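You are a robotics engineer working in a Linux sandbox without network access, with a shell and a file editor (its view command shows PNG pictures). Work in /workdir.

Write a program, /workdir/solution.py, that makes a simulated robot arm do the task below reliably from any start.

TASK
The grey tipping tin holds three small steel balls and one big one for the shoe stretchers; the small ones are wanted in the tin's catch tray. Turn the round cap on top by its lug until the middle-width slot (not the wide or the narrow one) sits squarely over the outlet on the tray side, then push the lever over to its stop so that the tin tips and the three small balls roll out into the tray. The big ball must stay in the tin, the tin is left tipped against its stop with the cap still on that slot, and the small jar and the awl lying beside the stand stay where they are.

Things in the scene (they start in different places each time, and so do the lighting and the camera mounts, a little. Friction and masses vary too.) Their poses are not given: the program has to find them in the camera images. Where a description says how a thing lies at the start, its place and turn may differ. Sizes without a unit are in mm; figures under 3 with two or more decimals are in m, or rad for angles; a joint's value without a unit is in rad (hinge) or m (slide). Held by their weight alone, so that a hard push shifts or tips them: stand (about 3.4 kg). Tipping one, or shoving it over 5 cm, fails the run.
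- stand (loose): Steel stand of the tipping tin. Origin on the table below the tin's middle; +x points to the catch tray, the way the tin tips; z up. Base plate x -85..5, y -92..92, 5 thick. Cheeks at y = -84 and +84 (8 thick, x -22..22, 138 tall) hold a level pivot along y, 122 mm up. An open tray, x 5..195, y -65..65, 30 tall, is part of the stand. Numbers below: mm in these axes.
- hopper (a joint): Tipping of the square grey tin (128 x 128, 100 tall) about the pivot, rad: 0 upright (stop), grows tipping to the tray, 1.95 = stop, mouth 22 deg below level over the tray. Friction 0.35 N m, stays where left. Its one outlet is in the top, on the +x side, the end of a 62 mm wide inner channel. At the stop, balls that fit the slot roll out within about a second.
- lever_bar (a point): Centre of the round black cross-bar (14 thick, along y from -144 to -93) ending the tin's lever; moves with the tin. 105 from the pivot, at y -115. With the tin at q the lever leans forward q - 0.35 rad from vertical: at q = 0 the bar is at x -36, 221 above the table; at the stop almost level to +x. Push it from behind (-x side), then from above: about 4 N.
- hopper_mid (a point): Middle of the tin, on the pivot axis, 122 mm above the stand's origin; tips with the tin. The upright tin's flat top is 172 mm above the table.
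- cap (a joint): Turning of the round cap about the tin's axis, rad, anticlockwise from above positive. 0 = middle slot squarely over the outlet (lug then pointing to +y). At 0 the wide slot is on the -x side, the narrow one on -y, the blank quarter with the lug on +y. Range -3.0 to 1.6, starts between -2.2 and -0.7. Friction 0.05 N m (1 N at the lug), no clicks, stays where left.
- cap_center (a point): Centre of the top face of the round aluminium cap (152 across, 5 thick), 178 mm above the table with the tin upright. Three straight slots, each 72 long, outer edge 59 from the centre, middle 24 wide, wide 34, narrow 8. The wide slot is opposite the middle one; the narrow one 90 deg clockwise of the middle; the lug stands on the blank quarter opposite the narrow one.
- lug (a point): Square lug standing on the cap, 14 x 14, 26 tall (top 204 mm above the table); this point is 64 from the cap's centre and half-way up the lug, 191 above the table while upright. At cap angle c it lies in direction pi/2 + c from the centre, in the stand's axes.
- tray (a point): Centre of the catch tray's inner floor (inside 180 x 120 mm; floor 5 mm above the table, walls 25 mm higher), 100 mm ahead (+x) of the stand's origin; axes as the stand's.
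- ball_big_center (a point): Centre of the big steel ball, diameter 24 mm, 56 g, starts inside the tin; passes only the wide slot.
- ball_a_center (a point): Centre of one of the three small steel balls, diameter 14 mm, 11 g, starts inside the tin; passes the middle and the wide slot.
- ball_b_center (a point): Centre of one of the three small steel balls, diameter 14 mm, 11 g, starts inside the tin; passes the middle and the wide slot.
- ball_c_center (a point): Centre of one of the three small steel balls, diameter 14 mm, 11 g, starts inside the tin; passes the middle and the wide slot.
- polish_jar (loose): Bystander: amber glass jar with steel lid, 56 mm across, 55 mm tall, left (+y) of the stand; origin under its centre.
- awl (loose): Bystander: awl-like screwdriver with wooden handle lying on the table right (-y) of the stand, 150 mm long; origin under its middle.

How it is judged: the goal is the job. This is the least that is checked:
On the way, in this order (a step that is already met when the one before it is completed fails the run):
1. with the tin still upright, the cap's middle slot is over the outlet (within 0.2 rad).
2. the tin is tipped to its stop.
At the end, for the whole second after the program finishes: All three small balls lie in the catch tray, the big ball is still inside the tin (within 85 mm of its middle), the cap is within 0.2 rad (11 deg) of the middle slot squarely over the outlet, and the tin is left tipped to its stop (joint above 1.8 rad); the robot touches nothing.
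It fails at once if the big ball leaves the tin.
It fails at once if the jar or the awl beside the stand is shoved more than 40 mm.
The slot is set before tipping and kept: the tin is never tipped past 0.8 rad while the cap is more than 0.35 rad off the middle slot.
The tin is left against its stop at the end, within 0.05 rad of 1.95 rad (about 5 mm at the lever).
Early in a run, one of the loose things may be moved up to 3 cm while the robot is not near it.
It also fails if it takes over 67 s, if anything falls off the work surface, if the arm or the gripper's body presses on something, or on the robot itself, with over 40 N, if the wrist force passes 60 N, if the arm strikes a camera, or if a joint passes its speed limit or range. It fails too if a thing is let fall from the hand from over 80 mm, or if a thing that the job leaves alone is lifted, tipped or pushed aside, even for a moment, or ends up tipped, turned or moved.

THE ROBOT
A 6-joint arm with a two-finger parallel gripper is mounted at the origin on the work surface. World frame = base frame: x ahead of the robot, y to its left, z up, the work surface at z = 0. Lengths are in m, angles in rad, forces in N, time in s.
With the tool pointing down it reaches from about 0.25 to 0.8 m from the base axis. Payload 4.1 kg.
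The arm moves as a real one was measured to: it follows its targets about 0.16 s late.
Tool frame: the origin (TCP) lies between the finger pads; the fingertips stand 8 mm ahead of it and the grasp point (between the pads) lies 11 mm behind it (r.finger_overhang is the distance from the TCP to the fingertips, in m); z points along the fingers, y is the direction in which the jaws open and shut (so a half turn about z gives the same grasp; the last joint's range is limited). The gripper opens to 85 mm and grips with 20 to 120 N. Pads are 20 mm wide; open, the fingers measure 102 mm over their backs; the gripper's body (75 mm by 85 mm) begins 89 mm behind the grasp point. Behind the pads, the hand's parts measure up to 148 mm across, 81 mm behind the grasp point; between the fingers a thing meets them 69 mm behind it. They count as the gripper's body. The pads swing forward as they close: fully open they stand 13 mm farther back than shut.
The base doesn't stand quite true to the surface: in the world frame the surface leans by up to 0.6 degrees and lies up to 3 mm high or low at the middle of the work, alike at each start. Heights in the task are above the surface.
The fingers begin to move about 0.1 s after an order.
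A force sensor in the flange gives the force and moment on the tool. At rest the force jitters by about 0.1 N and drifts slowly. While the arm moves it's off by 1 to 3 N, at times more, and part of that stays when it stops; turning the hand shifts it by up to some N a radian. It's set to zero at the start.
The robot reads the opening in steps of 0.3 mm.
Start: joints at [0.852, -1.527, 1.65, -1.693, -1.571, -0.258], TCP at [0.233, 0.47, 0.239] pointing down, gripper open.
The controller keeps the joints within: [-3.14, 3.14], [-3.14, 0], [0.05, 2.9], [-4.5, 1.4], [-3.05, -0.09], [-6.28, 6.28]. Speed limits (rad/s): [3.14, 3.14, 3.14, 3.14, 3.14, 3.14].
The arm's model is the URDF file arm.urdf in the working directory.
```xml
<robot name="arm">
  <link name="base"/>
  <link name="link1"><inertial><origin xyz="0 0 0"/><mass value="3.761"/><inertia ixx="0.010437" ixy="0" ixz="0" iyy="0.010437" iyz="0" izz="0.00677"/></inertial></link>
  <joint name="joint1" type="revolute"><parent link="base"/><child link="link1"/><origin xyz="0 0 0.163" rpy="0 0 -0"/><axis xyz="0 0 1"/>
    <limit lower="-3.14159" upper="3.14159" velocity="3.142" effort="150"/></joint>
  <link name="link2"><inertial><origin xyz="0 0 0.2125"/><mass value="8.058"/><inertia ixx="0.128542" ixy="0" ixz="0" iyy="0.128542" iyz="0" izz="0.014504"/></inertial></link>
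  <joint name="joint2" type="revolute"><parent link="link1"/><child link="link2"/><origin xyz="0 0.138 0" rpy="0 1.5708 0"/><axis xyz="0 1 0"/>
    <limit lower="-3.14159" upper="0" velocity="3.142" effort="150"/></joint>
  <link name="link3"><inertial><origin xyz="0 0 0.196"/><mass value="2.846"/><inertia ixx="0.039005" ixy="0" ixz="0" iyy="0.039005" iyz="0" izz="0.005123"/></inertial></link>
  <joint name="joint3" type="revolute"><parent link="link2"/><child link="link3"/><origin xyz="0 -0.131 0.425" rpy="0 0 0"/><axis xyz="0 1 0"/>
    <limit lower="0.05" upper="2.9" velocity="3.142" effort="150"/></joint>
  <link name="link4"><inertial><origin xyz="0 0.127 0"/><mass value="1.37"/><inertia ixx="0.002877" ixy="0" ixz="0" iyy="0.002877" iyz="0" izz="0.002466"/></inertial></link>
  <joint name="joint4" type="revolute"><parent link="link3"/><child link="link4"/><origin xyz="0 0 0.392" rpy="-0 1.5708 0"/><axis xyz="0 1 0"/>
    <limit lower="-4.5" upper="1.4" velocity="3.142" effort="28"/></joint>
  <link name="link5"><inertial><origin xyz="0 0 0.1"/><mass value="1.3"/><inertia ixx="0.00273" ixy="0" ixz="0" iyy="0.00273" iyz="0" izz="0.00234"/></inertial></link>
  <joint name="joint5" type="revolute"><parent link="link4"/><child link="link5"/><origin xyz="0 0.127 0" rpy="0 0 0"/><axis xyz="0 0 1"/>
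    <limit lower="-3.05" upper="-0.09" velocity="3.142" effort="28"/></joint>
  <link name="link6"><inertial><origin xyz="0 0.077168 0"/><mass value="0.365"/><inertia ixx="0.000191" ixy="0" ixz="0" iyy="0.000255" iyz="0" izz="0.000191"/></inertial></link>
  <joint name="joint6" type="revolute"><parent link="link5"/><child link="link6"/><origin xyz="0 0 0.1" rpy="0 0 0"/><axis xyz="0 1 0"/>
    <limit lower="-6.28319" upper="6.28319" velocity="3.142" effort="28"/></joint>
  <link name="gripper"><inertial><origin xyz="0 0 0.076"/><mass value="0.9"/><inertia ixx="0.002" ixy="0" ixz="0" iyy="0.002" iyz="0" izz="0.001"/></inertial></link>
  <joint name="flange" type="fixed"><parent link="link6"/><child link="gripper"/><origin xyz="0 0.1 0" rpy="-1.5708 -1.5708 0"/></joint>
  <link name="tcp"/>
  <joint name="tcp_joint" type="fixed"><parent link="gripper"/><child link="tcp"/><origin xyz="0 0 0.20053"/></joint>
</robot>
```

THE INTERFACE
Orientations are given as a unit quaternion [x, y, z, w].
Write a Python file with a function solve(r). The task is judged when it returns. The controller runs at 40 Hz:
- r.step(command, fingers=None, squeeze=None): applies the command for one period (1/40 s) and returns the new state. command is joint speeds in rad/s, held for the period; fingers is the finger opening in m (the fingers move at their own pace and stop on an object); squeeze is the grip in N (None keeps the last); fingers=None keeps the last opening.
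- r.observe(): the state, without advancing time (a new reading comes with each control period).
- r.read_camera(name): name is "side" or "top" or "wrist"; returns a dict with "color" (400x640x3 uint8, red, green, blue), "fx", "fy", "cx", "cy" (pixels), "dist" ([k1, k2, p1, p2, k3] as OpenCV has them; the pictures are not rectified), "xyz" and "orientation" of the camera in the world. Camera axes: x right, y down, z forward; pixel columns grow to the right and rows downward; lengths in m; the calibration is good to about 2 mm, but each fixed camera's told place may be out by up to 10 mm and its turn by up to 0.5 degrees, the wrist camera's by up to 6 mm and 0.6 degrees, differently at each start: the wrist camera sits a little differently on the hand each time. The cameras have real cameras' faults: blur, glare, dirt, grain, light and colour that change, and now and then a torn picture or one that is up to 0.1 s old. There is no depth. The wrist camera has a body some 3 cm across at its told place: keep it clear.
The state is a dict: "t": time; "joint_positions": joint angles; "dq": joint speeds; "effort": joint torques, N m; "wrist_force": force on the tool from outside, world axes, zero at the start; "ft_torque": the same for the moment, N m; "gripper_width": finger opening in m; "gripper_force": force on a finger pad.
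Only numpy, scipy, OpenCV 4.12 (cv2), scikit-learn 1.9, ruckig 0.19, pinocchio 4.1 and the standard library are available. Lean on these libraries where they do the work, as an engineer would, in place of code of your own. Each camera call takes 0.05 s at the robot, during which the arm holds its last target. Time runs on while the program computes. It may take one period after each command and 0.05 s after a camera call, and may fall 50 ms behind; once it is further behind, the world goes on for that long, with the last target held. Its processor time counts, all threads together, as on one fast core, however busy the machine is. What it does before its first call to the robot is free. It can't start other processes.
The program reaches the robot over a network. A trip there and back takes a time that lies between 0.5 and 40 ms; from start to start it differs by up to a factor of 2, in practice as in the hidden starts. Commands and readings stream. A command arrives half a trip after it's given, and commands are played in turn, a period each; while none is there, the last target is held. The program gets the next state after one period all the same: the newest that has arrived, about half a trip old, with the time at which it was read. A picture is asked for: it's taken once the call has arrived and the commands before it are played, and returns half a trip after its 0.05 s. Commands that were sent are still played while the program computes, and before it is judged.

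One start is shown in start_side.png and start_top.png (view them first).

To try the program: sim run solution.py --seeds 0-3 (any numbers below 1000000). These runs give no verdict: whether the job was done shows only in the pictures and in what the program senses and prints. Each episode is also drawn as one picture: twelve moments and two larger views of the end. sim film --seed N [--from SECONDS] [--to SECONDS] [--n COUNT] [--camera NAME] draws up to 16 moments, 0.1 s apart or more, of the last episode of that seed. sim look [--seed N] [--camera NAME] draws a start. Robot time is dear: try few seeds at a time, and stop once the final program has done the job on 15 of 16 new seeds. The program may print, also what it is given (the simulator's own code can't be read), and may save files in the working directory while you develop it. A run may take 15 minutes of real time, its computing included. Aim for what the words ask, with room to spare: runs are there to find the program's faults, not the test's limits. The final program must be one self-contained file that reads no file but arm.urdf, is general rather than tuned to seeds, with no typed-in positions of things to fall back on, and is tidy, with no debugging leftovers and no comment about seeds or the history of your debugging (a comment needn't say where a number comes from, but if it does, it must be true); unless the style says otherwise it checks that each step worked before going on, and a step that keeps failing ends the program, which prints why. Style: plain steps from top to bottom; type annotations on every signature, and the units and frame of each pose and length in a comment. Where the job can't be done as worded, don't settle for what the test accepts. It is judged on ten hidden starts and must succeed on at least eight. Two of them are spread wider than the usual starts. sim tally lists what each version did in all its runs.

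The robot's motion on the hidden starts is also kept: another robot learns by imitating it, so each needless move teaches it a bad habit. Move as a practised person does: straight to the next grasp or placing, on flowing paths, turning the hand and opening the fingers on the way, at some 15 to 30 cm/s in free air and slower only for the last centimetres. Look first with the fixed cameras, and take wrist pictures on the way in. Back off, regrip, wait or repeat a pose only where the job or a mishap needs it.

View /workdir/start_side.png

View /workdir/start_top.png

```bash
cd /workdir; ls -la; sim --help; sim run --help; sim look --help; sim film --help; nproc; python3 -c "import cv2,matplotlib;print(cv2.__version__)"
```

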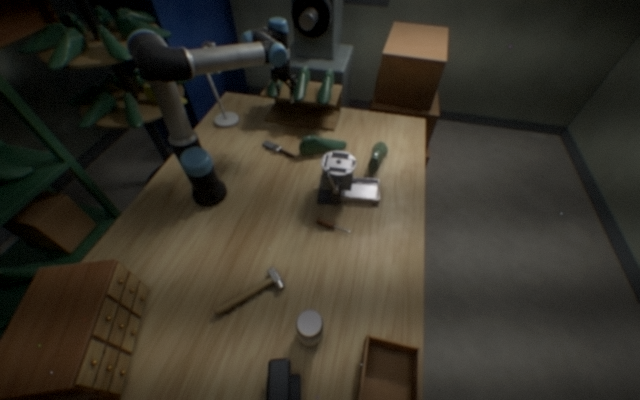

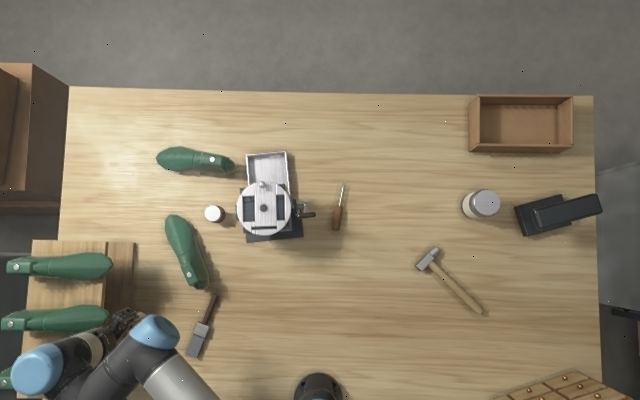

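```text
total 576
drwxr-xr-x  3 agent agent   4096 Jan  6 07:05 .
drwxr-xr-x 23 root  root    4096 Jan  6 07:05 ..
-rw-r--r--  1 agent agent   2854 Jan  1  1970 arm.urdf
drwxr-xr-x  2 agent agent   4096 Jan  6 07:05 pics
-rw-r--r--  1 agent agent 319364 Jan  1  1970 start_side.png
-rw-r--r--  1 agent agent 252751 Jan  1  1970 start_top.png
usage: sim [-h] {run,look,film,tally} ...

positional arguments:
  {run,look,film,tally}

options:
  -h, --help            show this help message and exit
usage: sim run [-h] [--seeds SEEDS] [--film] program

positional arguments:
  program

options:
  -h, --help     show this help message and exit
  --seeds SEEDS
  --film
usage: sim look [-h] [--seed SEED] [--camera CAMERA]

options:
  -h, --help       show this help message and exit
  --seed SEED
  --camera CAMERA
usage: sim film [-h] [--seed SEED] [--from START] [--to STOP] [--n N]
                [--camera CAMERA]

options:
  -h, --help       show this help message and exit
  --seed SEED
  --from START
  --to STOP
  --n N
  --camera CAMERA
4
Traceback (most recent call last):
  File "<string>", line 1, in <module>
    import cv2,matplotlib;print(cv2.__version__)
    ^^^^^^^^^^^^^^^^^^^^^
ModuleNotFoundError: No module named 'matplotlib'
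```

```bash
cd /workdir; for s in 0 1 2 3 4 5; do sim look --seed $s --camera top; done; sim look --seed 0 --camera wrist; sim look --seed 0;  ls pics; sim tally
```

```text
picture: /workdir/pics/look_1.png
picture: /workdir/pics/look_2.png
picture: /workdir/pics/look_3.png
picture: /workdir/pics/look_4.png
picture: /workdir/pics/look_5.png
picture: /workdir/pics/look_6.png
picture: /workdir/pics/look_7.png
picture: /workdir/pics/look_8.png
look_1.png
look_2.png
look_3.png
look_4.png
look_5.png
look_6.png
look_7.png
look_8.png
no runs yet
```

```bash
cd /workdir; python3 -c "
import cv2,numpy as np
ims=[cv2.imread(f'pics/look_{i}.png') for i in range(1,9)]
print([i.shape for i in ims])
cv2.imwrite('m.png',np.vstack([np.hstack(ims[i:i+2]) for i in (0,2,4)]))
"
```

View /workdir/m.png

View /workdir/pics/look_7.png

```text
[(400, 640, 3), (400, 640, 3), (400, 640, 3), (400, 640, 3), (400, 640, 3), (400, 640, 3), (400, 640, 3), (400, 640, 3)]
```

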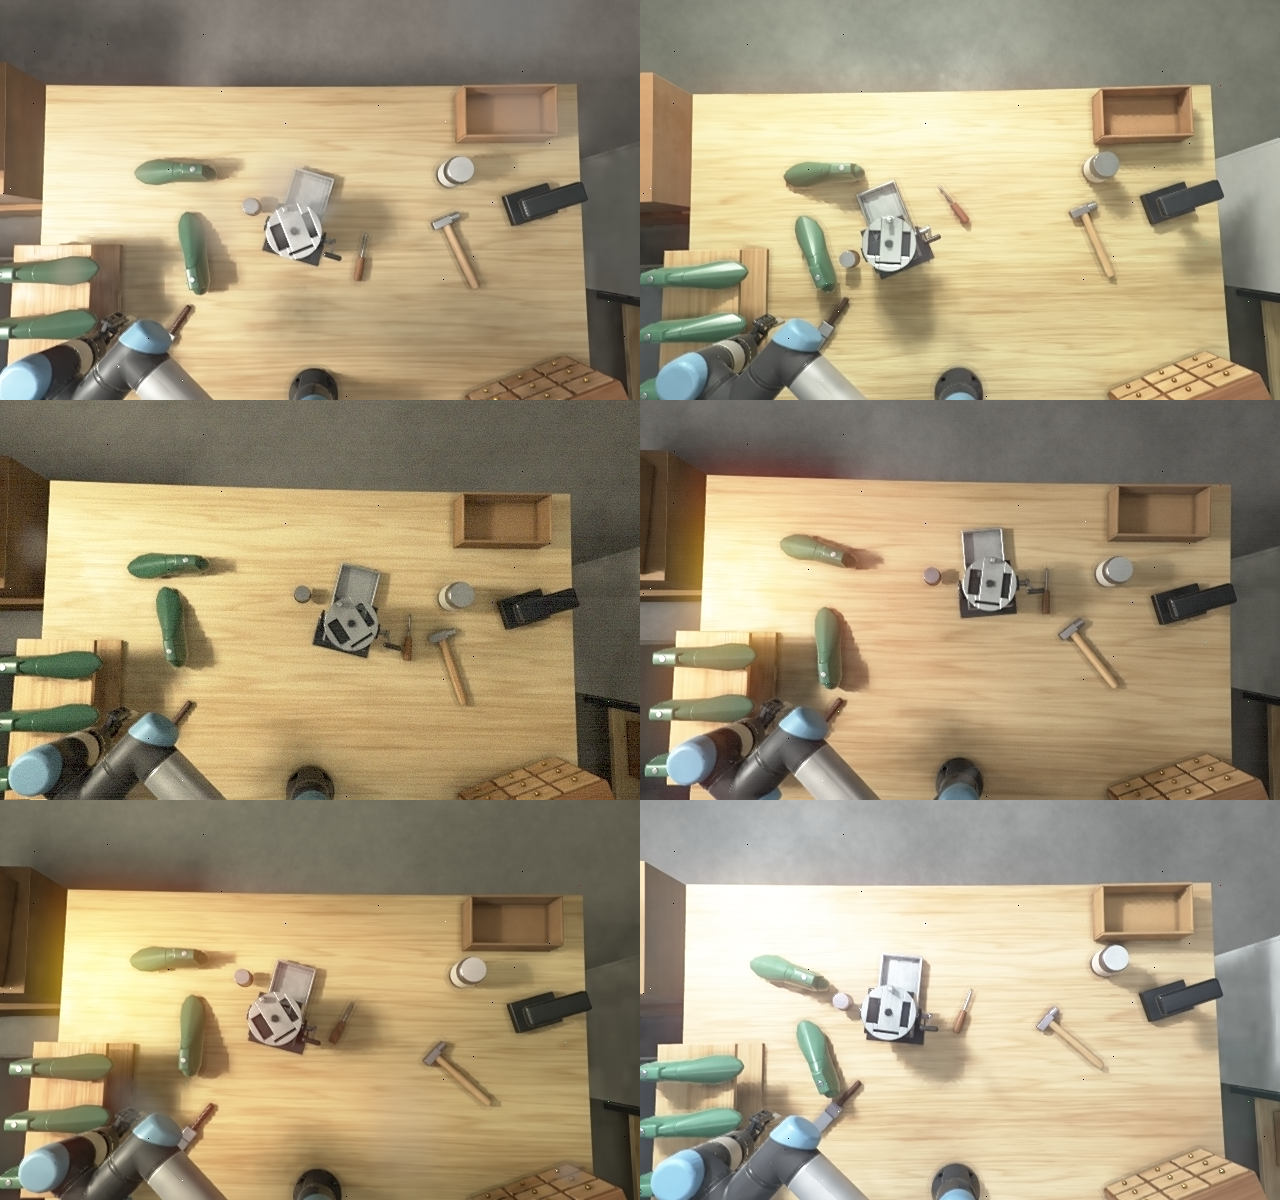

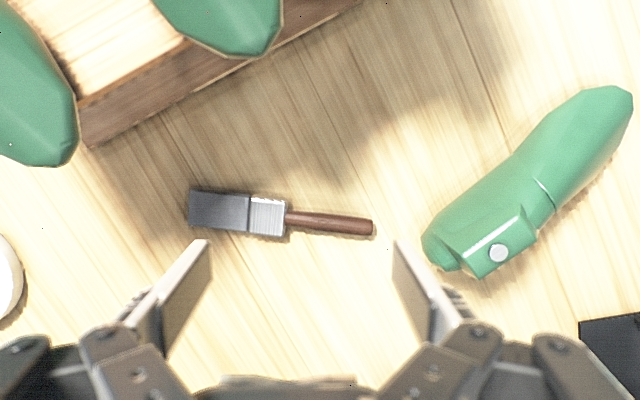

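```bash
cd /workdir; mkdir -p d; cat > grab.py <<'E'
import pickle,time,numpy as np,os,glob
def solve(r):
    s=r.observe(); print(s, r.finger_overhang, [a for a in dir(r) if not a.startswith('_')])
    out={'s':s}
    for n in ('top','side','wrist'):
        c=r.read_camera(n); out[n]=c
        print(n,{k:v for k,v in c.items() if k!='color'})
    out['top2']=r.read_camera('top')
    k=len(glob.glob('d/g*.pkl'))
    pickle.dump(out,open(f'd/g{time.time_ns()}.pkl','wb'))
E
sim run grab.py --seeds 0-1; ls d; sim tally
```

```text
seed 0: ran (1.52 s)
  peaks (forces smoothed over 0.04 s; joint_speed as a share of its limit): {'wrist_N': 0.02, 'joint_speed': 0.0}
  printed:
    {'t': 0.0, 'joint_positions': array([ 0.85188 , -1.527108,  1.649652, -1.693188, -1.5708  , -0.258168]), 'dq': array([ 0.00090062, -0.0008458 , -0.00189578, -0.00041448, -0.00227615,
            0.00040299]), 'effort': array([ 2.04167321e-01, -2.49994120e+01, -2.29444914e+01, -2.51350302e+00,
            9.76649898e-03,  1.50976452e-03]), 'wrist_force': array([0., 0., 0.]), 'ft_torque': array([-6.12561329e-05, -8.61893360e-04,  5.21368257e-04]), 'gripper_force': 0.0, 'gripper_width': 0.085362} 0.008 ['MotionError', 'finger_overhang', 'observe', 'read_camera', 'step']
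    top {'fx': 401.5, 'fy': 401.5, 'cx': 319.9, 'cy': 216.10000000000002, 'dist': array([0.0427, 0.    , 0.    , 0.    , 0.    ]), 'xyz': array([ 0.46371333, -0.01795911,  1.28337806]), 'orientation': array([-0.70309773,  0.71026978, -0.02495157,  0.02340585])}
    side {'fx': 289.15555555555557, 'fy': 289.15555555555557, 'cx': 321.6333333333333, 'cy': 196.1, 'dist': array([0., 0., 0., 0., 0.]), 'xyz': array([ 0.70975287, -0.74372576,  0.99937643]), 'orientation': array([ 0.92935104,  0.11599616, -0.0379737 , -0.34843871])}
    wrist {'fx': 393.47, 'fy': 392.87, 'cx': 317.61, 'cy': 196.28, 'dist': array([-0.05395,  0.05936, -0.00029,  0.0005 , -0.01968]), 'xyz': array([0.27165362, 0.5275274 , 0.41901219]), 'orientation': array([ 0.96709639, -0.22661771, -0.02648898,  0.11254918])}
seed 1: ran (1.51 s)
  peaks (forces smoothed over 0.04 s; joint_speed as a share of its limit): {'wrist_N': 0.02, 'joint_speed': 0.0}
  printed:
    {'t': 0.0, 'joint_positions': array([ 0.851904, -1.527084,  1.649604, -1.693224, -1.570788, -0.258084]), 'dq': array([-4.31265366e-04,  9.30843782e-05, -1.61171344e-03,  3.06947302e-04,
            1.43007776e-03,  2.08352623e-03]), 'effort': array([ 2.04973548e-01, -2.50042873e+01, -2.29426513e+01, -2.51295090e+00,
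            1.38748477e-02,  3.48479793e-03]), 'wrist_force': array([0., 0., 0.]), 'ft_torque': array([0.00998983, 0.00665951, 0.00376428]), 'gripper_force': 0.0, 'gripper_width': 0.085362} 0.008 ['MotionError', 'finger_overhang', 'observe', 'read_camera', 'step']
    top {'fx': 401.5, 'fy': 401.5, 'cx': 319.9, 'cy': 216.10000000000002, 'dist': array([0.0427, 0.    , 0.    , 0.    , 0.    ]), 'xyz': array([ 0.44113778, -0.00587541,  1.30110586]), 'orientation': array([-0.69939487,  0.71364866, -0.02637854,  0.02926729])}
    side {'fx': 289.15555555555557, 'fy': 289.15555555555557, 'cx': 321.6333333333333, 'cy': 196.1, 'dist': array([0., 0., 0., 0., 0.]), 'xyz': array([ 0.70932874, -0.72981164,  1.01427196]), 'orientation': array([ 0.93364242,  0.09874991, -0.04349148, -0.34156812])}
    wrist {'fx': 393.47, 'fy': 392.87, 'cx': 317.61, 'cy': 196.28, 'dist': array([-0.05395,  0.05936, -0.00029,  0.0005 , -0.01968]), 'xyz': array([0.2716502 , 0.52752948, 0.41901589]), 'orientation': array([ 0.96709639, -0.22661771, -0.02648898,  0.11254918])}
2 run
g1799219187470090656.pkl
g1799219187669818124.pkl
version 1, grab.py: 2 runs, on seeds 0-1; peak wrist force 0 N, highest fall 0 mm, largest shift of a thing to be left alone 0 mm
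The program as it stands hasn't run.
```

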